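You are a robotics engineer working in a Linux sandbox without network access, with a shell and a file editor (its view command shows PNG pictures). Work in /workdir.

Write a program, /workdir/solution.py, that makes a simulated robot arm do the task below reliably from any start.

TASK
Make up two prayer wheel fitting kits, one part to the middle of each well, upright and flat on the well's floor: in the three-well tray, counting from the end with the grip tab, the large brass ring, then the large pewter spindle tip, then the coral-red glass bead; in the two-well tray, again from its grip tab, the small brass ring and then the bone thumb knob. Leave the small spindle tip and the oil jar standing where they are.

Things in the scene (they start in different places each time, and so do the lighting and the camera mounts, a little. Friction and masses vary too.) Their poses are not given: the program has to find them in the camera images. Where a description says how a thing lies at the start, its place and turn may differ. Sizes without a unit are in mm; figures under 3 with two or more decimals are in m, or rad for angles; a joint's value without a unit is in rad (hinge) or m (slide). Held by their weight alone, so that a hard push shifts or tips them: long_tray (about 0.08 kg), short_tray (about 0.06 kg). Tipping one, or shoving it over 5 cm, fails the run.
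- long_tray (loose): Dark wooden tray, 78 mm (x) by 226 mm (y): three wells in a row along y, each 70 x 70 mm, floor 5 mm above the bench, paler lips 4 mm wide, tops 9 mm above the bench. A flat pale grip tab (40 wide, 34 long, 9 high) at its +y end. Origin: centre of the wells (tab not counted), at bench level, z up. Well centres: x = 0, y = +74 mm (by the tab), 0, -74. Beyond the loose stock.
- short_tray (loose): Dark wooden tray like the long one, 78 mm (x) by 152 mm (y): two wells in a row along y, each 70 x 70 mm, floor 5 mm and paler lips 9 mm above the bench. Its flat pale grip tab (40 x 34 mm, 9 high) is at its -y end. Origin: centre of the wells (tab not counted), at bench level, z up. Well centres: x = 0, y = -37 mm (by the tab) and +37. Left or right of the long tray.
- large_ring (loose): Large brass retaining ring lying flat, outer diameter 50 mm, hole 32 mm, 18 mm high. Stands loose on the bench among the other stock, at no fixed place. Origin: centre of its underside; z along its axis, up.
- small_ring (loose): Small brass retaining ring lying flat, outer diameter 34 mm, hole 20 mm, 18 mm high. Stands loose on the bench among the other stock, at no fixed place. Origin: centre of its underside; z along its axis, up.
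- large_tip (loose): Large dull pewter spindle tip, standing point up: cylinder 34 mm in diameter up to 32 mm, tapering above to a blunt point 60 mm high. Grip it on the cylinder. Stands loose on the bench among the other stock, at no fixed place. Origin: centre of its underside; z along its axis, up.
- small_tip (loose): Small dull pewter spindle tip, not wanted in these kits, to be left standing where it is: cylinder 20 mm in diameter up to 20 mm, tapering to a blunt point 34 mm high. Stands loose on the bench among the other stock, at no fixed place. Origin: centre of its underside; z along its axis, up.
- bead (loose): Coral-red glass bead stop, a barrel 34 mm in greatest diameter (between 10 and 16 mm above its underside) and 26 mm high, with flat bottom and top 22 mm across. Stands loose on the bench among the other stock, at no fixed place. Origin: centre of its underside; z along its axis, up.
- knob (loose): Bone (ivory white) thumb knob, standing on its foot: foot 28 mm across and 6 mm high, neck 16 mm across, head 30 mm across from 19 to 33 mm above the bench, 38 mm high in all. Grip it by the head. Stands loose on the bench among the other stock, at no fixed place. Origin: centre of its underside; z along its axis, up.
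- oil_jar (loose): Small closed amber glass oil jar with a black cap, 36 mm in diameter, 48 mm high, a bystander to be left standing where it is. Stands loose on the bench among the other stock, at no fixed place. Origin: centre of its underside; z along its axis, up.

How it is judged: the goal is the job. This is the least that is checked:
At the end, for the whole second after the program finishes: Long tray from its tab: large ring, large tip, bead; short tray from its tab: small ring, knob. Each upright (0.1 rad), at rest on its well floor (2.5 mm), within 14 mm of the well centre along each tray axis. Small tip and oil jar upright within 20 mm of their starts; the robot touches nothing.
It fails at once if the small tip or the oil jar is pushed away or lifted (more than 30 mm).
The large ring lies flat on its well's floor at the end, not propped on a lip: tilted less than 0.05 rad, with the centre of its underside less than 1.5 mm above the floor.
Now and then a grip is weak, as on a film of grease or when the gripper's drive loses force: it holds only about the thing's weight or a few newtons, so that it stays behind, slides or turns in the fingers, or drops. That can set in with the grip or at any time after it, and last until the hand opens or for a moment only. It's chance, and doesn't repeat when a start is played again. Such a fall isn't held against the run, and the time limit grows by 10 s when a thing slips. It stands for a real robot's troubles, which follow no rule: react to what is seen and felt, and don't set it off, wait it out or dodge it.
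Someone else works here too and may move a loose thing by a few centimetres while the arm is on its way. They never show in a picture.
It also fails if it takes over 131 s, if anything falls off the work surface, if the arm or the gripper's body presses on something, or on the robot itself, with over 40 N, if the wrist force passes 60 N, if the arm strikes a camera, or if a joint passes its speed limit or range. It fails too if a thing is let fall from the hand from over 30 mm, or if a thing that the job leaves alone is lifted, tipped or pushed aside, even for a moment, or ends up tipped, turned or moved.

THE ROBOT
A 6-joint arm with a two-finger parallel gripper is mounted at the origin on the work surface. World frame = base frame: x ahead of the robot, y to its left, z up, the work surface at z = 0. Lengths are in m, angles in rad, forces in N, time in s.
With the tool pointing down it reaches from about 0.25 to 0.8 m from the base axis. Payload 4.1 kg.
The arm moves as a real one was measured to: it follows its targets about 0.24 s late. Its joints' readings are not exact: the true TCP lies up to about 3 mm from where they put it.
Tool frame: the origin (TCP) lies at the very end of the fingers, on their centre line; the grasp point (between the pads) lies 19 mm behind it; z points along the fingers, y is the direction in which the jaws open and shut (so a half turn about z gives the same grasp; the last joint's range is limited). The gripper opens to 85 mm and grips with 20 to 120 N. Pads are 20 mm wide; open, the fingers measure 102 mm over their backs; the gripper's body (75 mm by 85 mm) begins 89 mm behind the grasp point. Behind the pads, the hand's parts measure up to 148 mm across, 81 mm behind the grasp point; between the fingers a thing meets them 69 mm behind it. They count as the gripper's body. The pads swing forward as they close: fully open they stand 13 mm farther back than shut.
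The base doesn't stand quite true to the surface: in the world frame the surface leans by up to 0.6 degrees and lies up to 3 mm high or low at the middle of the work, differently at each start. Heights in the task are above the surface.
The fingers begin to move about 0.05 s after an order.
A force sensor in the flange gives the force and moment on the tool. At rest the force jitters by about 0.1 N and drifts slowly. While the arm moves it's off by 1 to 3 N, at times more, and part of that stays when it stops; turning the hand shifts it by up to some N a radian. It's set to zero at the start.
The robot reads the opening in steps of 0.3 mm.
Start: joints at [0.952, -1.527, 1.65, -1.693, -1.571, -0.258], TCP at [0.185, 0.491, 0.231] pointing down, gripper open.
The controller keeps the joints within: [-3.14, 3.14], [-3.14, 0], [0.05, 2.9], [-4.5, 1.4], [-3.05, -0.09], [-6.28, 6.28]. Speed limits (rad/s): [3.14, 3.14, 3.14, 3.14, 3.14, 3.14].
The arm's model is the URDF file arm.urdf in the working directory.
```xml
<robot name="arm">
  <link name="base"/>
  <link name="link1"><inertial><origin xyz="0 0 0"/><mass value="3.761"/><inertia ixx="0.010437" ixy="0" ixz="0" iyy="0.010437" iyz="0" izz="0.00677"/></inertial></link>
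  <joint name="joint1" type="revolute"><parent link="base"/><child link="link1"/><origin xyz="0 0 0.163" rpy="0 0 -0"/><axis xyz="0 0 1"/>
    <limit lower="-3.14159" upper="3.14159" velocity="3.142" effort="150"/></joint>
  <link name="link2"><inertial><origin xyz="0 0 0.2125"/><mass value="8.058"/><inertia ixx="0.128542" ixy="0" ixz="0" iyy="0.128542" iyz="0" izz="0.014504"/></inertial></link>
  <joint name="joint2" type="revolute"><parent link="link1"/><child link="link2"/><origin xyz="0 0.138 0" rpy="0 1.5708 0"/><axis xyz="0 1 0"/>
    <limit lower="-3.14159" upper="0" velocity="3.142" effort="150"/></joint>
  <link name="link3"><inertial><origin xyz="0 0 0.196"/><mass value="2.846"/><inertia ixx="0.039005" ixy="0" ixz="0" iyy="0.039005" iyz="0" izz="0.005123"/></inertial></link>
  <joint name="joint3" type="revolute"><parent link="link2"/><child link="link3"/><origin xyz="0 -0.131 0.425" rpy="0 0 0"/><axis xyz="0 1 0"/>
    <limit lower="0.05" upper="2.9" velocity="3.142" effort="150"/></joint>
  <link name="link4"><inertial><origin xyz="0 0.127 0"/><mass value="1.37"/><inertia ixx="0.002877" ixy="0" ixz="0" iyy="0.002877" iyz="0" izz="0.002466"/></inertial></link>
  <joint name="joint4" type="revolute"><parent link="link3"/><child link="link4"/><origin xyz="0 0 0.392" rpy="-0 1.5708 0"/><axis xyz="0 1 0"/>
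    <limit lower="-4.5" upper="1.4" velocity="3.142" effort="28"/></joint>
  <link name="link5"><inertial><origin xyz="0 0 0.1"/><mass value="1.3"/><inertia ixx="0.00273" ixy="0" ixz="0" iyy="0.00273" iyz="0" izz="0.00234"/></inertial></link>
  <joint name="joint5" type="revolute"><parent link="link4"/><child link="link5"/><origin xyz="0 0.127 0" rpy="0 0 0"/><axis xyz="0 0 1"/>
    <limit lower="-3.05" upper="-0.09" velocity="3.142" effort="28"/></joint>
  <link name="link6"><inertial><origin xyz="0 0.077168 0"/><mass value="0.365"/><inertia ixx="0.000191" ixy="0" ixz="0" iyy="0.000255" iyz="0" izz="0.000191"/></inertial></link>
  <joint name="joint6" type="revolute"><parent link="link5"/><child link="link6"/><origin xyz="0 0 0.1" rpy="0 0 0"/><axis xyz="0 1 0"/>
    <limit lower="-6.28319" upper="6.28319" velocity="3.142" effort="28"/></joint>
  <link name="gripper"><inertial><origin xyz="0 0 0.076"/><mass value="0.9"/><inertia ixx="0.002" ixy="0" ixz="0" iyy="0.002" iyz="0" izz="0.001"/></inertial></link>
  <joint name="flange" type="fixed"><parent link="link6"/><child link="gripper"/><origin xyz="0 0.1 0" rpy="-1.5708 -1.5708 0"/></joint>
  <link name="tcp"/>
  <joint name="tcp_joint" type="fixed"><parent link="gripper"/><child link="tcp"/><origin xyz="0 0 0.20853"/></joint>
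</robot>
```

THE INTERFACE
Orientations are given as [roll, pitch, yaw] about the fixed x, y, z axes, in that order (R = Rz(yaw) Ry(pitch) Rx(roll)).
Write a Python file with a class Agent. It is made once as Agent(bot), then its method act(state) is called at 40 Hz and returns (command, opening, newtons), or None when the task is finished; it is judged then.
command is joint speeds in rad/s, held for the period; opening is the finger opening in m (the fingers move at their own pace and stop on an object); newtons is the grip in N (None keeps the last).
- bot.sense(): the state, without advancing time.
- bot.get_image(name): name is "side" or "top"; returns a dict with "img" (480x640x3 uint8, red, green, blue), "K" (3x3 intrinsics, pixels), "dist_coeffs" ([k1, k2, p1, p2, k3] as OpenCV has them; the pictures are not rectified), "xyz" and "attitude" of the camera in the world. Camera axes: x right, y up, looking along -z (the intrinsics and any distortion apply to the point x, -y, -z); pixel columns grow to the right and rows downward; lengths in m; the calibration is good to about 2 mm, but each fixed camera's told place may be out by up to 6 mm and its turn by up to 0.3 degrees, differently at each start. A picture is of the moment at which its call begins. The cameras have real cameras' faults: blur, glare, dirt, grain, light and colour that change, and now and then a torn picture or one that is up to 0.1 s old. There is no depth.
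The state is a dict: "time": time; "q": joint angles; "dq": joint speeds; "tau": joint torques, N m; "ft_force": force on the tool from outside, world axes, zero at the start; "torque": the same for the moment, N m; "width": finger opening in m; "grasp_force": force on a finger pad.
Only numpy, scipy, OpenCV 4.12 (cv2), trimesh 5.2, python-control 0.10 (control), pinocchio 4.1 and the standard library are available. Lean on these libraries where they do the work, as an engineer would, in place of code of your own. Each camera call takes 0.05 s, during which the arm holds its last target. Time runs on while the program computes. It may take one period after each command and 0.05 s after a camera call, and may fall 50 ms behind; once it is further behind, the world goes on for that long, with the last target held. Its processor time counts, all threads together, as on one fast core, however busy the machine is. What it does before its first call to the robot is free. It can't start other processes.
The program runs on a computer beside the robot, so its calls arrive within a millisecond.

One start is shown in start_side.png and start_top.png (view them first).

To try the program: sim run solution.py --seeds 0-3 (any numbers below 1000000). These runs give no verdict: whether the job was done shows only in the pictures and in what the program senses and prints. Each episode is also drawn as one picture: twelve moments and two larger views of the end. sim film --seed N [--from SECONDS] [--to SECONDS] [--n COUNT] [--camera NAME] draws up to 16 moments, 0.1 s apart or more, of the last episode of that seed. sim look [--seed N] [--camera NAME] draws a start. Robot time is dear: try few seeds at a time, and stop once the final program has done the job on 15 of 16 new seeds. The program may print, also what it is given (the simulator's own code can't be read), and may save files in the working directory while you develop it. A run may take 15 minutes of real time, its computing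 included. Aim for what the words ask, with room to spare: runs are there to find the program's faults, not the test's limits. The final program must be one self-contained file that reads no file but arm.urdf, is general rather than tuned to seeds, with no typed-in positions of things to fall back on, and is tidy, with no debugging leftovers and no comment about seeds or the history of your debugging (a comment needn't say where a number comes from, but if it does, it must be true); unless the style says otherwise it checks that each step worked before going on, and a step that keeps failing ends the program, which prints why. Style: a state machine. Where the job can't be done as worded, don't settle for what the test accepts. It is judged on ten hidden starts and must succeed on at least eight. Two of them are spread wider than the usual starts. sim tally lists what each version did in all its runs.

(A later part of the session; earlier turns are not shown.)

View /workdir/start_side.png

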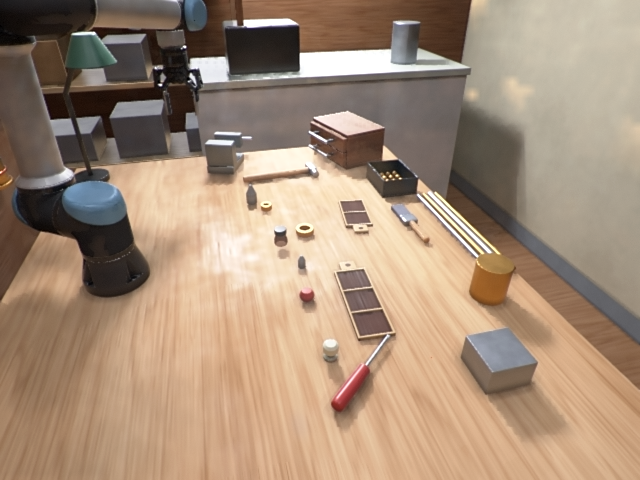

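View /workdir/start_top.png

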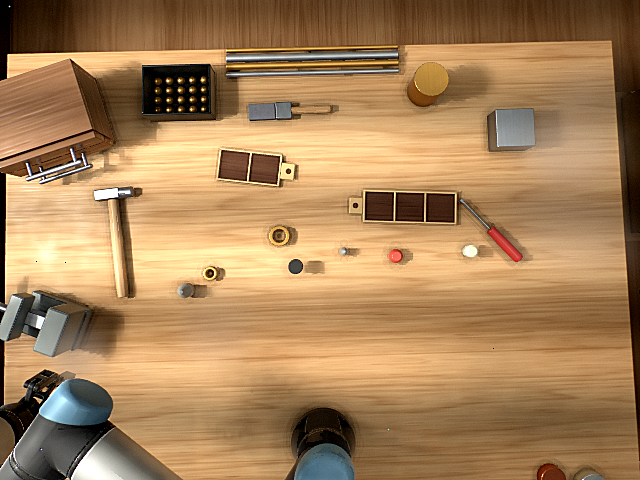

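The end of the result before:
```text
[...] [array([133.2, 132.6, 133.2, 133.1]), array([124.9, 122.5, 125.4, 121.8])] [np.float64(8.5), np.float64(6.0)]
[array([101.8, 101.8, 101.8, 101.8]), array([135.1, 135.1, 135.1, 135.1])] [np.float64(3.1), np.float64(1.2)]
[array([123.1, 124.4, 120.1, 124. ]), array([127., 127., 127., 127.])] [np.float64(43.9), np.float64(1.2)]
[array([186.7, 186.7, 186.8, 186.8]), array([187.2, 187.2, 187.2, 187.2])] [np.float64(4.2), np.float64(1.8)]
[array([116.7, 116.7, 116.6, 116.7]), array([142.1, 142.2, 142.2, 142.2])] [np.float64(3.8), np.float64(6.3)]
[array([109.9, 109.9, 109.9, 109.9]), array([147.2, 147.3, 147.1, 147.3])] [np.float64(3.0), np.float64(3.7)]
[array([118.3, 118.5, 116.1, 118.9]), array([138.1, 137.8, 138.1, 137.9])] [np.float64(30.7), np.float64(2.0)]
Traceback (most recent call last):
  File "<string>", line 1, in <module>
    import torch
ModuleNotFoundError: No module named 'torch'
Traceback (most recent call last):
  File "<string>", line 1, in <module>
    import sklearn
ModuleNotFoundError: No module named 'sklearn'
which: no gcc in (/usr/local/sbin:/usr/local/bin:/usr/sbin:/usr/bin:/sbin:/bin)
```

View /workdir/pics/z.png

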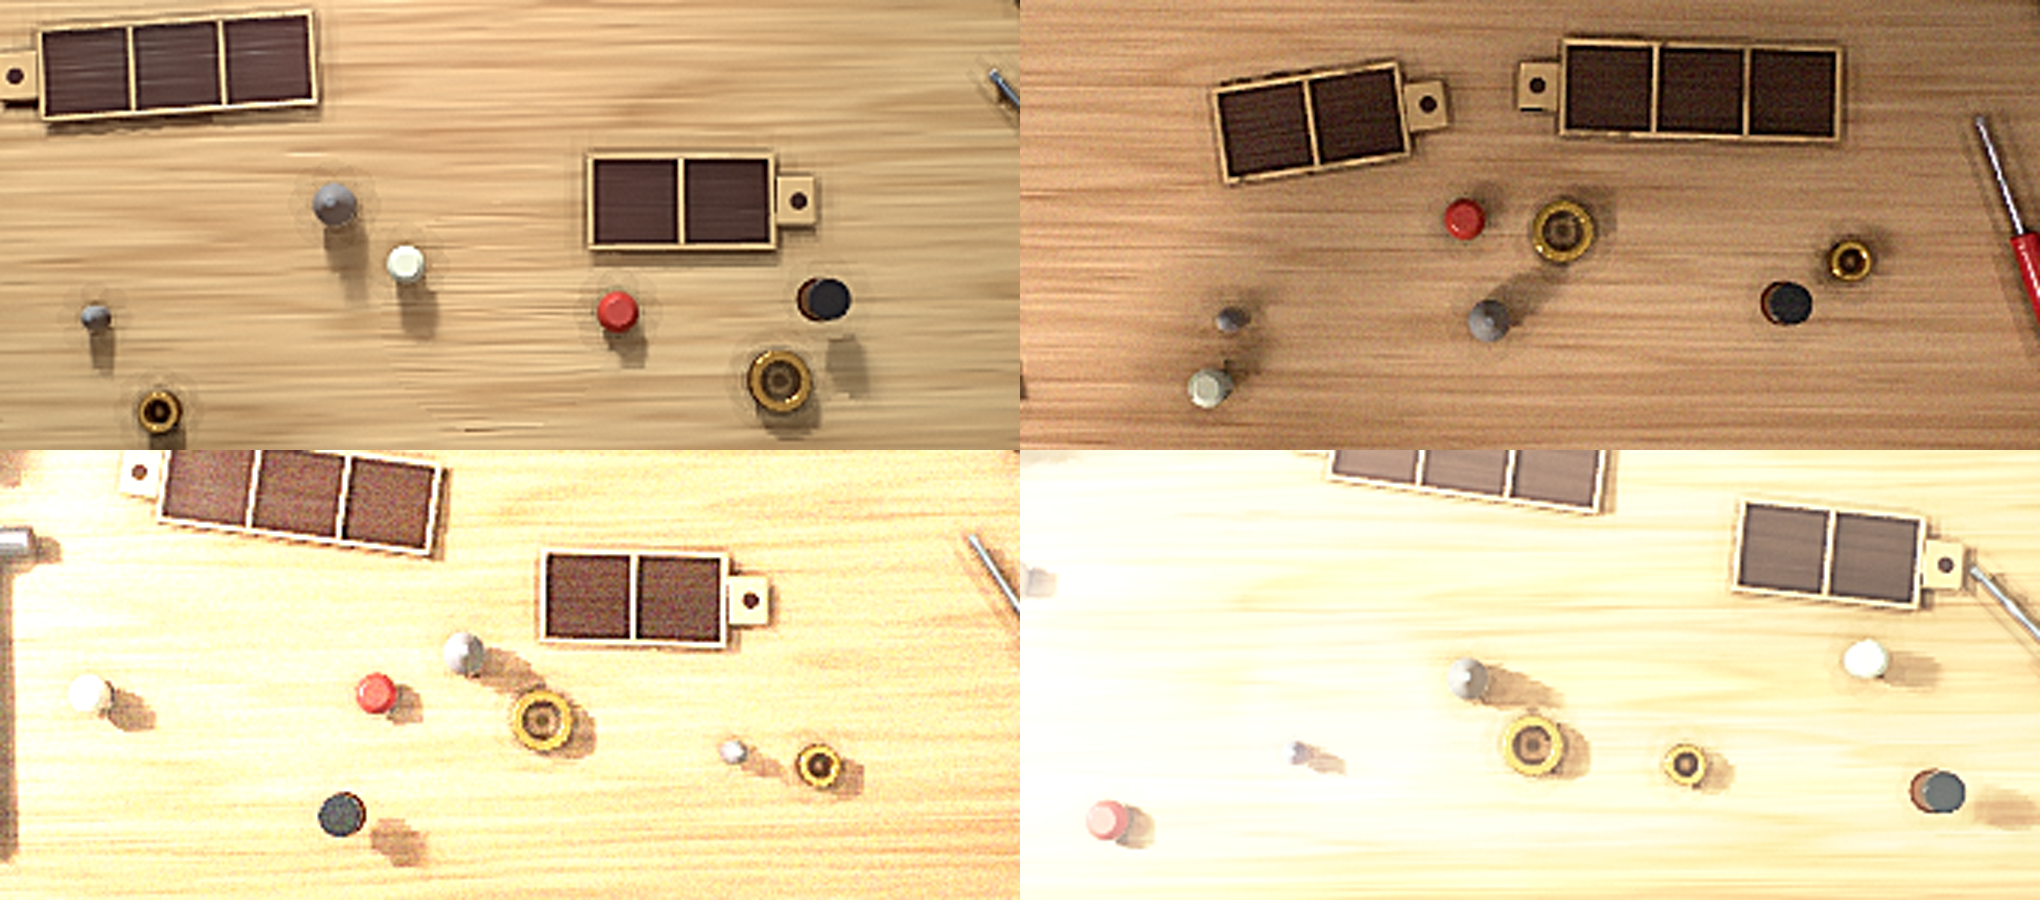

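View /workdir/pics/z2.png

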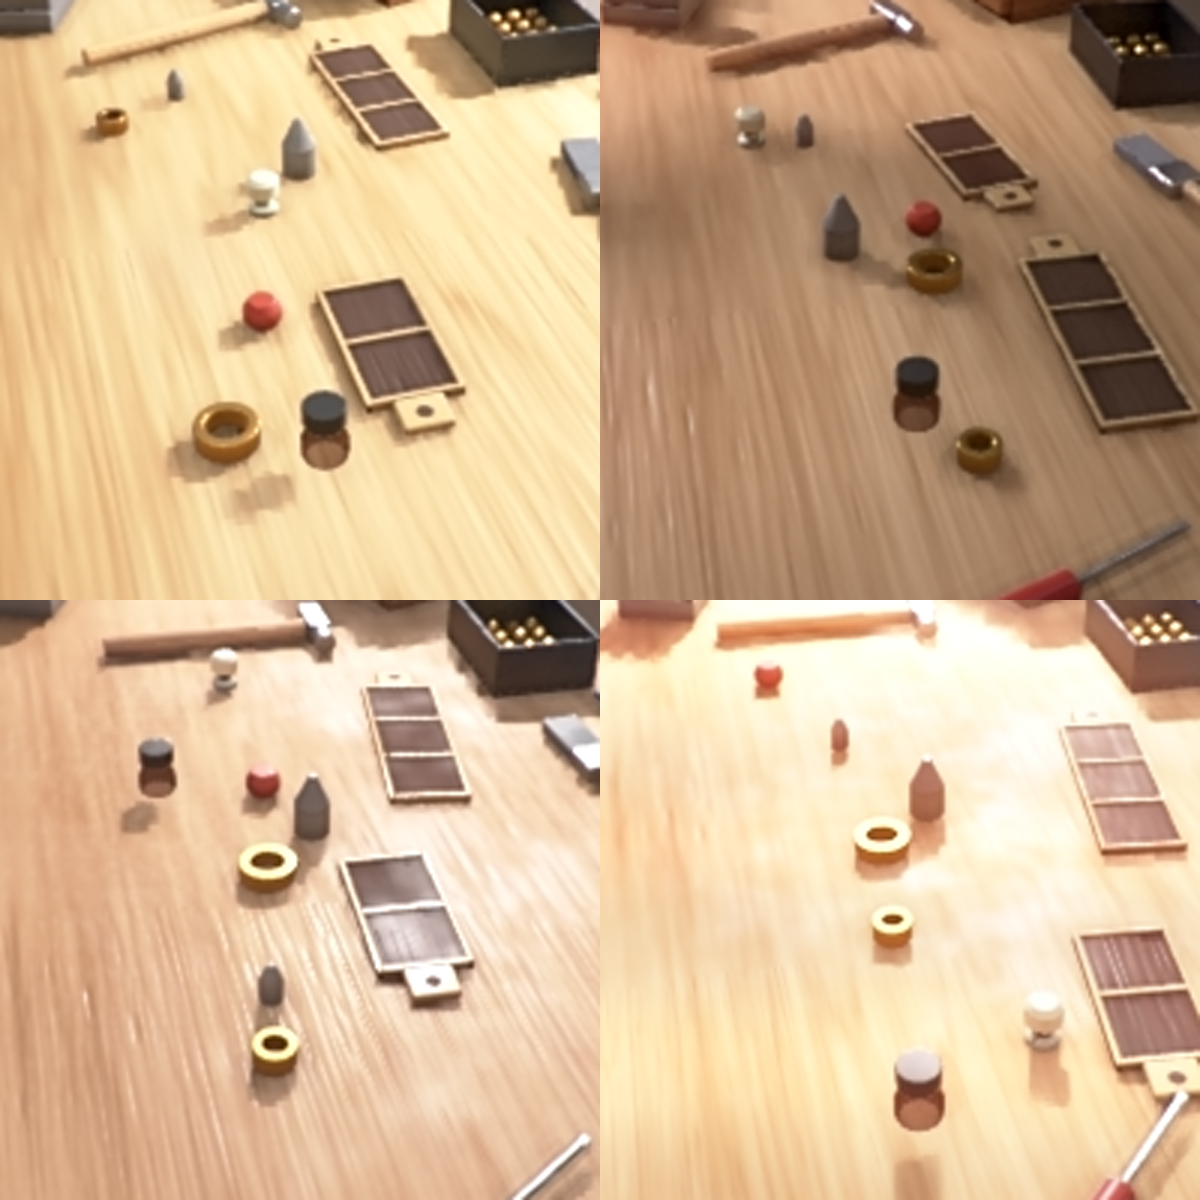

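```bash
cd /workdir; cat > dev/probe.py <<'E'
import numpy as np, pickle, pinocchio as pin
from scipy.spatial.transform import Rotation as Rot
DT=.025
def down(yaw,tilt=0): return Rot.from_euler('z',yaw).as_matrix()@Rot.from_euler('y',tilt).as_matrix()@np.diag([1,-1,-1.])
class Agent:
    def __init__(s, bot):
        s.bot=bot; s.m=pin.buildModelFromUrdf('arm.urdf'); s.d=s.m.createData(); s.f=s.m.getFrameId('tcp')
        s.log=[]; s.im={}; s.g=None; s.w=.085; s.N=40
    def fk(s,q):
        pin.framesForwardKinematics(s.m,s.d,q); M=s.d.oMf[s.f]; return M.translation.copy(),M.rotation.copy()
    def ik(s,p,R,q):
        q=q.copy()
        for _ in range(4):
            a,B=s.fk(q); J=pin.computeFrameJacobian(s.m,s.d,q,s.f,pin.LOCAL_WORLD_ALIGNED)
            q+=np.linalg.solve(J,np.r_[p-a,pin.log3(R@B.T)])
        return q
    def step(s,p,R):
        q=s.ik(p,R,s.q); v=(q-s.q)/DT; s.q=q; yield v
    def move(s,p,R,T):
        a,A=s.fk(s.q); w=pin.log3(R@A.T); n=int(T/DT)
        for i in range(1,n+1):
            u=i/n; u=u**3*(10-15*u+6*u*u)
            yield from s.step(a+(np.array(p)-a)*u,pin.exp3(w*u)@A)
    def wait(s,T):
        for i in range(int(T/DT)): yield np.zeros(6)
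    def snap(s,k):
        yield from s.wait(.6)
        s.im[k]=({c:s.bot.get_image(c) for c in('top','side')},s.fk(s.st['q']),s.st['width'])
    def touch(s,v):
        p,R=s.fk(s.q); f0=s.st['ft_force'][2]
        while s.st['ft_force'][2]-f0<4 and p[2]>-.015:
            p[2]-=v*DT; yield from s.step(p,R)
        a,_=s.fk(s.st['q']); print('contact',s.st['time'],a,p)
        yield from s.move(a+[0,0,.003],R,.1)
    def run(s):
        print(s.fk(s.q))
        yield from s.snap('start')
        yield from s.move([.29,.15,.12],down(np.pi/2),2); yield from s.snap('open')
        s.w=.055; yield from s.snap('half')
        s.w=0; yield from s.wait(.5); yield from s.snap('shut')
        yield from s.move([.29,.15,.015],down(np.pi/2),1); yield from s.wait(.5)
        yield from s.touch(.012); yield from s.snap('t1')
        yield from s.move([.29,.15,.03],down(np.pi/2),.4)
        yield from s.move([.29,-.2,.015],down(np.pi/2),1.5); yield from s.wait(.5)
        yield from s.touch(.02); yield from s.snap('t2')
        s.w=.055;yield from s.snap('t2h')
        s.w=0
        yield from s.move([.31,-.2,.03],down(0,-.6),1.5); yield from s.snap('tilt')
        s.w=.06; yield from s.snap('tilto')
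        yield from s.move([.29,0,.15],down(np.pi/2),1.5); yield from s.snap('park')
        yield from s.move([.45,.0,.10],down(np.pi/2),1.5); yield from s.snap('over')
        yield from s.move([.45,.25,.10],down(np.pi/2),1.5); yield from s.snap('over2')
        pickle.dump((s.log,s.im),open('data/probe.pkl','wb'))
    def act(s, st):
        s.st=st
        if s.g is None: s.q=np.array(st['q']); s.g=s.run()
        s.log.append((st,s.q.copy(),s.fk(s.q)[0],s.fk(st['q'])[0],s.w))
        v=next(s.g,None)
        return None if v is None else (v,s.w,s.N)
E
sim run dev/probe.py --seeds 1
cat > dev/pl.py <<'E'
import pickle,numpy as np,cv2
log,im=pickle.load(open('/workdir/data/probe.pkl','rb'))
for st,q,pt,p,w in log:
    t=st['time']
    if (t<9.5 and int(t*40+.5)%4==0) or st['ft_force'][2]>2.5: print(f"{t:.3f}",np.round(pt*1e3,1),np.round(p*1e3,1),np.round(st['ft_force'],1),w,round(st['width'],4),round(st['grasp_force'],1))
ks=['open','half','t1','t2','t2h','tilt','tilto','park','over','over2']
for c in('top','side'):
  cv2.imwrite(f'/workdir/pics/p_{c}.png',np.vstack([np.hstack([im[k][0][c]['img'][...,::-1] for k in ks[1+i*3:4+i*3]]) for i in range(3)]))
E
python3 dev/pl.py
```

View /workdir/pics/p_top.png

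View /workdir/pics/p_side.png

```text
seed 1: stopped at 8.09 s: the force at the wrist passed 60 N (8.09 s)
  peaks (forces smoothed over 0.04 s; joint_speed as a share of its limit): {'wrist_N': 61.29, 'joint_speed': 0.37}
  printed:
    (array([0.18533304, 0.49118687, 0.23114968]), array([[ 3.53019704e-01,  9.35615886e-01, -5.13954641e-05],
           [ 9.35615882e-01, -3.53019707e-01, -8.46134168e-05],
           [-9.73092687e-05, -1.82162091e-05, -9.99999995e-01]]))
    contact 8.0 [0.29008649 0.14999576 0.00217212] [ 0.29    0.15   -0.0006]
seed 1 drawn, picture: /workdir/pics/film_25_1.png
1 run
Traceback (most recent call last):
  File "/workdir/dev/pl.py", line 2, in <module>
    log,im=pickle.load(open('/workdir/data/probe.pkl','rb'))
                       ~~~~^^^^^^^^^^^^^^^^^^^^^^^^^^^^^^^^
FileNotFoundError: [Errno 2] No such file or directory: '/workdir/data/probe.pkl'
```

```text
The path /workdir/pics/p_top.png does not exist. Please provide a valid path.
```

```text
The path /workdir/pics/p_side.png does not exist. Please provide a valid path.
```

```bash
cd /workdir; python3 - <<'E'
s=open('dev/probe.py').read()
s=s.replace("""        yield from s.move([.29,.15,.015],down(np.pi/2),1); yield from s.wait(.5)
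        yield from s.touch(.012); yield from s.snap('t1')""","""        yield from s.move([.29,.15,.118],down(np.pi/2),.026); yield from s.wait(1)
        yield from s.move([.29,.15,.006],down(np.pi/2),1); yield from s.wait(.5)
        yield from s.touch(.003); yield from s.snap('t1')""")
s=s.replace("yield from s.touch(.02); ","").replace("-f0<4","-f0<2")
s=s.replace("yield from s.move(a+[0,0,.003],R,.1)","yield from s.move(a+[0,0,.003],R,.026)")
open('dev/probe.py','w').write(s)
s=open('dev/pl.py').read()
s=s.replace("(t<9.5 and int(t*40+.5)%4==0) or st['ft_force'][2]>2.5","(t<5.5 and int(t*40+.5)%4==0) or 5.5<t<6.7 or 8.6<t<10.5").replace("1e3,1","1e3,2")
open('dev/pl.py','w').write(s)
E
sim run dev/probe.py --seeds 1; python3 dev/pl.py
```

View /workdir/pics/p_top.png

View /workdir/pics/p_side.png

```text
seed 1: ran (24.3 s)
  peaks (forces smoothed over 0.04 s; joint_speed as a share of its limit): {'wrist_N': 9.23, 'joint_speed': 0.45}
  printed:
    (array([0.18533304, 0.49118687, 0.23114968]), array([[ 3.53019704e-01,  9.35615886e-01, -5.13954641e-05],
           [ 9.35615882e-01, -3.53019707e-01, -8.46134168e-05],
           [-9.73092687e-05, -1.82162091e-05, -9.99999995e-01]]))
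    contact 9.175 [0.29003141 0.14999647 0.0023543 ] [0.29    0.15    0.00165]
seed 1 drawn, picture: /workdir/pics/film_26_1.png
1 run
0.000 [185.33 491.19 231.15] [185.33 491.19 231.15] [0. 0. 0.] 0.085 0.0855 0.0
0.100 [185.33 491.19 231.15] [185.33 491.19 231.16] [ 0.2 -0.   0. ] 0.085 0.085 0.0
0.200 [185.33 491.19 231.15] [185.33 491.18 231.15] [-0.1 -0.1 -0.2] 0.085 0.085 0.0
0.300 [185.33 491.19 231.15] [185.33 491.19 231.15] [-0.1 -0.1  0. ] 0.085 0.085 0.0
0.400 [185.33 491.19 231.15] [185.34 491.18 231.15] [ 0.2  0.  -0. ] 0.085 0.085 0.0
0.500 [185.33 491.19 231.15] [185.33 491.19 231.15] [ 0.1 -0.1  0.2] 0.085 0.085 0.0
0.700 [185.34 491.18 231.15] [185.32 491.18 231.15] [0.  0.3 0. ] 0.085 0.085 0.0
0.800 [185.57 490.43 230.9 ] [185.34 491.17 231.15] [0. 0. 0.] 0.085 0.085 0.0
0.900 [186.58 487.11 229.82] [185.43 490.92 231.06] [-0.1  0.3  0.1] 0.085 0.085 0.0
1.000 [188.8  479.88 227.47] [185.84 489.56 230.61] [-0.2  0.5  0.7] 0.085 0.085 0.0
1.100 [192.45 468.   223.59] [187.01 485.87 229.41] [-0.5  0.7  0.1] 0.085 0.085 0.0
1.200 [197.59 451.22 218.13] [189.25 478.79 227.14] [-0.2  1.   0.1] 0.085 0.085 0.0
1.300 [204.17 429.77 211.14] [192.87 467.56 223.55] [-0.4  1.   1.3] 0.085 0.085 0.0
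1.400 [212.01 404.22 202.82] [197.98 451.84 218.57] [ 0.4  1.1 -0. ] 0.085 0.085 0.0
1.500 [220.84 375.44 193.44] [204.56 431.68 212.19] [-0.   0.9 -0.1] 0.085 0.085 0.0
1.600 [230.33 344.49 183.36] [212.43 407.51 204.54] [-0.5  2.2 -0.8] 0.085 0.085 0.0
1.700 [240.12 312.6  172.97] [221.31 380.08 195.8 ] [-0.6  0.4 -0.2] 0.085 0.085 0.0
1.800 [249.81 281.03 162.68] [230.82 350.37 186.27] [-0.4  1.6  1.2] 0.085 0.085 0.0
1.900 [259.01 251.02 152.91] [240.57 319.54 176.28] [1.  1.1 1. ] 0.085 0.085 0.0
2.000 [267.38 223.73 144.02] [250.09 288.84 166.21] [ 0.7  0.9 -0.4] 0.085 0.085 0.0
2.100 [274.62 200.13 136.33] [259.03 259.45 156.49] [ 0.7  0.9 -0. ] 0.085 0.085 0.0
2.200 [280.5  180.97 130.09] [267.05 232.46 147.49] [ 1.6  1.3 -1. ] 0.085 0.085 0.0
2.300 [284.9  166.64 125.42] [273.9  208.82 139.58] [1.7 1.  0.1] 0.085 0.085 0.0
2.400 [287.81 157.14 122.33] [279.46 189.19 133.01] [1.1 0.1 0.7] 0.085 0.085 0.0
2.500 [289.39 152.   120.65] [283.66 173.99 127.95] [ 1.2  1.  -0.2] 0.085 0.085 0.0
2.600 [289.95 150.17 120.06] [286.54 163.24 124.37] [ 0.7  1.1 -0.2] 0.085 0.085 0.0
2.700 [290. 150. 120.] [288.34 156.57 122.2 ] [0.9 0.7 0.3] 0.085 0.085 0.0
2.800 [290. 150. 120.] [289.23 153.01 121.  ] [0.8 1.2 0.1] 0.085 0.085 0.0
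2.900 [290. 150. 120.] [289.67 151.33 120.45] [ 0.6  1.3 -0.1] 0.085 0.085 0.0
3.000 [290. 150. 120.] [289.85 150.58 120.19] [0.3 1.2 0.2] 0.085 0.085 0.0
3.100 [290. 150. 120.] [289.94 150.25 120.09] [0.5 1.4 0.3] 0.085 0.085 0.0
3.200 [290. 150. 120.] [289.97 150.11 120.04] [0.9 1.5 0.2] 0.085 0.085 0.0
3.400 [290. 150. 120.] [289.99 150.02 120.01] [0.7 1.4 0.4] 0.055 0.085 0.0
3.500 [290. 150. 120.] [290.   150.01 120.01] [ 0.8  1.6 -0.1] 0.055 0.0715 0.0
3.600 [290. 150. 120.] [290.   150.   120.01] [ 0.8  1.5 -0.2] 0.055 0.0565 0.0
3.700 [290. 150. 120.] [290. 150. 120.] [0.8 1.4 0.1] 0.055 0.0551 0.0
3.800 [290. 150. 120.] [290. 150. 120.] [0.9 1.5 0.1] 0.055 0.0551 0.0
3.900 [290. 150. 120.] [289.99 150.   120.  ] [0.6 1.5 0.2] 0.055 0.0551 0.0
4.100 [290. 150. 120.] [290.   149.99 120.  ] [ 0.6  1.4 -0.2] 0 0.0525 0.0
4.200 [290. 150. 120.] [290. 150. 120.] [ 0.7  1.4 -0. ] 0 0.0379 0.0
4.300 [290. 150. 120.] [290.   149.99 120.  ] [0.5 1.5 0.1] 0 0.023 0.0
4.400 [290. 150. 120.] [289.99 150.01 119.99] [0.7 1.4 0.2] 0 0.0077 0.0
4.500 [290. 150. 120.] [290.   150.   120.01] [0.8 1.6 0.4] 0 0.0 0.0
4.600 [290. 150. 120.] [290. 150. 120.] [ 0.9  1.5 -0.1] 0 0.0 0.0
4.700 [290. 150. 120.] [290. 150. 120.] [0.5 1.4 0.1] 0 0.0 0.0
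4.800 [290. 150. 120.] [289.99 150.   119.99] [0.9 1.7 0.1] 0 0.0 0.0
4.900 [290. 150. 120.] [289.99 149.99 120.  ] [0.6 1.4 0.2] 0 0.0 0.0
5.000 [290. 150. 120.] [290.   149.99 120.  ] [0.7 1.3 0.1] 0 0.0 0.0
5.100 [290. 150. 120.] [290. 150. 120.] [ 0.7  1.7 -0.3] 0 0.0 0.0
5.300 [290. 150. 118.] [290.03 150.   119.83] [0.8 1.2 0.3] 0 0.0 0.0
5.400 [290. 150. 118.] [290.   150.   119.04] [0.7 1.  0.2] 0 0.0 0.0
5.525 [290. 150. 118.] [289.99 150.01 118.41] [1.  1.  0.3] 0 0.0 0.0
5.550 [290. 150. 118.] [289.99 150.01 118.34] [0.8 1.1 0.3] 0 0.0 0.0
5.575 [290. 150. 118.] [289.99 150.   118.28] [0.8 1.  0.3] 0 0.0 0.0
5.600 [290. 150. 118.] [289.99 150.   118.23] [0.6 1.3 0.2] 0 0.0 0.0
5.625 [290. 150. 118.] [289.99 149.99 118.18] [0.7 1.2 0.3] 0 0.0 0.0
5.650 [290. 150. 118.] [290.   150.   118.16] [0.6 1.2 0.1] 0 0.0 0.0
5.675 [290. 150. 118.] [290.   150.   118.12] [0.8 1.3 0.3] 0 0.0 0.0
5.700 [290. 150. 118.] [289.99 150.   118.1 ] [0.8 1.1 0.2] 0 0.0 0.0
5.725 [290. 150. 118.] [290.   150.   118.09] [0.6 1.2 0.4] 0 0.0 0.0
5.750 [290. 150. 118.] [290.01 150.   118.08] [0.8 1.3 0.2] 0 0.0 0.0
5.775 [290. 150. 118.] [290.   150.   118.06] [0.5 1.3 0.4] 0 0.0 0.0
5.800 [290. 150. 118.] [290.   150.   118.06] [0.7 1.1 0.4] 0 0.0 0.0
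5.825 [290. 150. 118.] [289.99 150.   118.03] [0.8 0.8 0.5] 0 0.0 0.0
5.850 [290. 150. 118.] [290.   149.99 118.03] [0.7 1.2 0.3] 0 0.0 0.0
5.875 [290. 150. 118.] [289.99 149.99 118.02] [0.6 0.9 0.3] 0 0.0 0.0
5.900 [290. 150. 118.] [290.   149.99 118.02] [0.7 1.2 0.4] 0 0.0 0.0
5.925 [290. 150. 118.] [290.   150.01 118.02] [0.6 1.1 0.2] 0 0.0 0.0
5.950 [290. 150. 118.] [289.99 150.   118.01] [0.6 1.2 0.2] 0 0.0 0.0
5.975 [290. 150. 118.] [290.   150.   118.02] [0.5 1.2 0.4] 0 0.0 0.0
6.000 [290. 150. 118.] [290.01 150.   118.02] [0.4 1.  0.4] 0 0.0 0.0
6.025 [290. 150. 118.] [290.   150.   118.01] [0.5 1.1 0.1] 0 0.0 0.0
6.050 [290. 150. 118.] [290.   150.01 118.01] [0.7 1.3 0.3] 0 0.0 0.0
6.075 [290. 150. 118.] [290.   150.   118.01] [0.6 1.1 0.4] 0 0.0 0.0
6.100 [290. 150. 118.] [290. 150. 118.] [0.5 1.2 0.6] 0 0.0 0.0
6.125 [290. 150. 118.] [289.99 150.   118.  ] [0.8 1.1 0.3] 0 0.0 0.0
6.150 [290. 150. 118.] [290. 150. 118.] [0.6 1.1 0.4] 0 0.0 0.0
6.175 [290. 150. 118.] [290.01 150.   118.01] [0.5 1.1 0.3] 0 0.0 0.0
6.200 [290. 150. 118.] [289.99 150.   118.  ] [0.6 1.2 0.5] 0 0.0 0.0
6.225 [290. 150. 118.] [289.99 150.01 118.  ] [0.8 1.2 0.3] 0 0.0 0.0
6.250 [290.   150.   117.98] [290.   150.   118.01] [0.6 1.2 0.4] 0 0.0 0.0
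6.275 [290.   150.   117.87] [290.   149.99 118.  ] [0.6 1.1 0.5] 0 0.0 0.0
6.300 [290.   150.   117.58] [290. 150. 118.] [0.7 1.  0.3] 0 0.0 0.0
6.325 [290.   150.   117.04] [290.   150.   118.01] [0.7 1.1 0.3] 0 0.0 0.0
6.350 [290.  150.  116.2] [290.   150.   117.98] [0.6 0.9 0.2] 0 0.0 0.0
6.375 [290.   150.   115.02] [290.01 150.   117.94] [0.4 1.3 0.5] 0 0.0 0.0
6.400 [290.   150.   113.46] [290.02 150.   117.84] [0.5 1.1 0.6] 0 0.0 0.0
6.425 [290.   150.   111.51] [290.04 150.   117.68] [0.9 1.4 0.7] 0 0.0 0.0
6.450 [290.   150.   109.16] [290.05 150.   117.38] [0.8 1.1 0.5] 0 0.0 0.0
6.475 [290.   150.   106.41] [290.06 150.01 116.92] [1.2 1.1 0.4] 0 0.0 0.0
6.500 [290.   150.   103.26] [290.1  150.01 116.33] [1.1 0.8 0.6] 0 0.0 0.0
6.525 [290.   150.    99.74] [290.06 150.01 115.44] [1.2 0.8 0.7] 0 0.0 0.0
6.550 [290.   150.    95.86] [290.13 150.01 114.4 ] [1.1 1.7 1. ] 0 0.0 0.0
6.575 [290.   150.    91.66] [290.18 150.01 113.08] [0.6 1.4 1.1] 0 0.0 0.0
6.600 [290.   150.    87.18] [290.23 150.02 111.47] [1.  1.2 0.5] 0 0.0 0.0
6.625 [290.   150.    82.45] [290.29 150.02 109.54] [1.2 1.2 1. ] 0 0.0 0.0
6.650 [290.   150.    77.52] [290.33 150.03 107.29] [0.9 0.9 1. ] 0 0.0 0.0
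6.675 [290.   150.    72.43] [290.4  150.03 104.73] [0.5 0.6 0.9] 0 0.0 0.0
8.625 [290.  150.    3.3] [290.   149.99   3.98] [1.1 0.9 0.5] 0 0.0 0.0
8.650 [290.   150.     3.22] [290.01 150.     3.91] [0.8 1.1 0.3] 0 0.0 0.0
8.675 [290.   150.     3.15] [290.01 150.     3.84] [0.8 1.  0.4] 0 0.0 0.0
8.700 [290.   150.     3.08] [290.   150.     3.76] [0.7 1.1 0.4] 0 0.0 0.0
8.725 [290. 150.   3.] [290.   150.     3.68] [0.9 1.1 0.3] 0 0.0 0.0
8.750 [290.   150.     2.92] [290.   150.     3.61] [1.  1.  0.5] 0 0.0 0.0
8.775 [290.   150.     2.85] [290.   150.01   3.53] [0.8 1.1 0.2] 0 0.0 0.0
8.800 [290.   150.     2.77] [289.99 150.     3.45] [0.7 1.1 0.2] 0 0.0 0.0
8.825 [290.  150.    2.7] [290.   150.     3.38] [0.7 0.9 0.5] 0 0.0 0.0
8.850 [290.   150.     2.62] [290.  150.    3.3] [0.9 1.1 0.4] 0 0.0 0.0
8.875 [290.   150.     2.55] [289.99 150.     3.22] [0.7 1.  0.6] 0 0.0 0.0
8.900 [290.   150.     2.47] [290.   150.     3.15] [0.8 1.1 0.6] 0 0.0 0.0
8.925 [290.  150.    2.4] [290.   150.     3.08] [0.5 1.1 0.4] 0 0.0 0.0
8.950 [290.   150.     2.32] [290.   150.01   3.  ] [0.8 1.1 0.3] 0 0.0 0.0
8.975 [290.   150.     2.25] [290.01 150.     2.94] [0.5 1.1 0.2] 0 0.0 0.0
9.000 [290.   150.     2.18] [290.   150.     2.85] [0.8 1.  0.5] 0 0.0 0.0
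9.025 [290.  150.    2.1] [290.   150.     2.78] [0.9 1.  0.3] 0 0.0 0.0
9.050 [290.   150.     2.02] [290.  150.    2.7] [0.9 1.1 0.3] 0 0.0 0.0
9.075 [290.   150.     1.95] [290.01 150.     2.63] [0.7 0.9 0.3] 0 0.0 0.0
9.100 [290.   150.     1.87] [290.   149.99   2.55] [0.7 1.  0.3] 0 0.0 0.0
9.125 [290.  150.    1.8] [290.   150.     2.48] [0.6 1.1 0.3] 0 0.0 0.0
9.150 [290.   150.     1.72] [290.   149.99   2.4 ] [1.  1.  0.9] 0 0.0 0.2
9.175 [290.   150.     1.65] [290.03 150.     2.35] [-0.2  0.6  4.5] 0 0.0 2.0
9.200 [290.03 150.     5.35] [290.06 150.     2.31] [-2.   0.6  8.4] 0 0.0 4.0
9.225 [290.03 150.     5.35] [290.08 150.     2.29] [-3.3  0.4 12. ] 0 -0.0 5.8
9.250 [290.03 150.     5.35] [290.06 150.     2.33] [-2.1  0.8  7.7] 0 0.0 3.7
9.275 [290.03 150.     5.35] [289.99 150.     2.46] [ 0.7  1.2 -0.1] 0 0.0 0.0
9.300 [290.03 150.     5.35] [289.98 150.     2.71] [0.9 1.3 0.3] 0 0.0 0.0
9.325 [290.03 150.     5.35] [289.98 150.     3.  ] [0.7 1.2 0.4] 0 0.0 0.0
9.350 [290.03 150.     5.35] [290.01 150.     3.32] [0.7 1.  0.3] 0 0.0 0.0
9.375 [290.03 150.     5.35] [290.02 150.     3.62] [0.7 0.5 0.3] 0 0.0 0.0
9.400 [290.03 150.     5.35] [290.02 150.     3.89] [ 0.8  1.1 -0.1] 0 0.0 0.0
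9.425 [290.03 150.     5.35] [290.03 150.     4.13] [ 0.7  1.2 -0.1] 0 0.0 0.0
9.450 [290.03 150.     5.35] [290.05 150.     4.34] [0.8 1.  0.2] 0 0.0 0.0
9.475 [290.03 150.     5.35] [290.05 150.     4.52] [1.  0.9 0.1] 0 0.0 0.0
9.500 [290.03 150.     5.35] [290.05 150.     4.66] [ 1.   1.  -0.1] 0 0.0 0.0
9.525 [290.03 150.     5.35] [290.05 150.     4.79] [ 0.8  0.9 -0. ] 0 0.0 0.0
9.550 [290.03 150.     5.35] [290.05 149.99   4.89] [1.1 1.2 0. ] 0 0.0 0.0
9.575 [290.03 150.     5.35] [290.04 150.     4.97] [1.  1.1 0.3] 0 0.0 0.0
9.600 [290.03 150.     5.35] [290.03 150.     5.03] [1.1 1.1 0.1] 0 0.0 0.0
9.625 [290.03 150.     5.35] [290.04 150.01   5.1 ] [1.  1.  0.3] 0 0.0 0.0
9.650 [290.03 150.     5.35] [290.04 150.     5.15] [1.  1.  0.1] 0 0.0 0.0
9.675 [290.03 150.     5.35] [290.04 149.99   5.18] [1.1 1.2 0. ] 0 0.0 0.0
9.700 [290.03 150.     5.35] [290.04 150.     5.22] [1.  1.1 0.2] 0 0.0 0.0
9.725 [290.03 150.     5.35] [290.06 149.99   5.25] [1.2 0.9 0.1] 0 0.0 0.0
9.750 [290.03 150.     5.35] [290.06 149.99   5.28] [1.  1.1 0.3] 0 0.0 0.0
9.775 [290.03 150.     5.35] [290.04 150.     5.28] [0.8 1.2 0.2] 0 0.0 0.0
9.900 [290.03 150.     5.41] [290.03 150.     5.33] [0.8 1.  0.2] 0 0.0 0.0
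9.925 [290.03 150.     5.75] [290.05 150.     5.34] [0.8 1.1 0.2] 0 0.0 0.0
9.950 [290.03 150.     6.56] [290.03 149.99   5.34] [0.7 1.1 0.1] 0 0.0 0.0
9.975 [290.03 150.     7.91] [290.03 149.99   5.36] [ 0.9  1.2 -0. ] 0 0.0 0.0
10.000 [290.03 150.     9.79] [289.99 149.99   5.39] [ 0.9  1.1 -0.2] 0 0.0 0.0
10.025 [290.02 150.    12.14] [289.97 150.     5.51] [ 0.9  1.  -0.2] 0 0.0 0.0
10.050 [290.02 150.    14.82] [289.96 149.99   5.76] [1.2 1.3 0.1] 0 0.0 0.0
10.075 [290.02 150.    17.68] [289.93 149.99   6.18] [ 1.2  0.9 -0.3] 0 0.0 0.0
10.100 [290.01 150.    20.54] [289.9  149.98   6.82] [ 1.1  1.1 -0.7] 0 0.0 0.0
10.125 [290.01 150.    23.22] [289.89 149.98   7.7 ] [ 1.1  1.  -0.2] 0 0.0 0.0
10.150 [290.01 150.    25.56] [289.88 149.98   8.85] [ 1.2  1.  -0.1] 0 0.0 0.0
10.175 [290.   150.    27.45] [289.9  149.98  10.24] [ 1.2  1.3 -0.3] 0 0.0 0.0
10.200 [290.  150.   28.8] [289.95 149.98  11.84] [ 1.2  1.1 -0.1] 0 0.0 0.0
10.225 [290.  150.   29.6] [289.99 149.99  13.58] [ 1.   0.9 -0.4] 0 0.0 0.0
10.250 [290.   150.    29.95] [290.05 150.    15.42] [ 1.  1. -0.] 0 0.0 0.0
10.275 [290. 150.  30.] [290.12 150.01  17.26] [1.1 0.4 0. ] 0 0.0 0.0
10.300 [290.   149.98  30.  ] [290.18 150.01  19.04] [ 1.7  0.7 -0.1] 0 0.0 0.0
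10.325 [290.   149.88  29.99] [290.22 150.01  20.69] [1.2 0.5 0.5] 0 0.0 0.0
10.350 [290.   149.59  29.98] [290.25 150.01  22.17] [1.  0.6 0.4] 0 0.0 0.0
10.375 [290.   149.06  29.96] [290.26 150.02  23.45] [1.2 1.  0.2] 0 0.0 0.0
10.400 [290.   148.22  29.92] [290.27 150.    24.58] [ 1.2  1.2 -0. ] 0 0.0 0.0
10.425 [290.   147.    29.87] [290.25 149.95  25.51] [0.9 1.2 0.4] 0 0.0 0.0
10.450 [290.   145.37  29.8 ] [290.23 149.86  26.31] [1.1 1.5 0.6] 0 0.0 0.0
10.475 [290.   143.27  29.71] [290.21 149.67  26.96] [ 1.3  1.4 -0. ] 0 0.0 0.0
```

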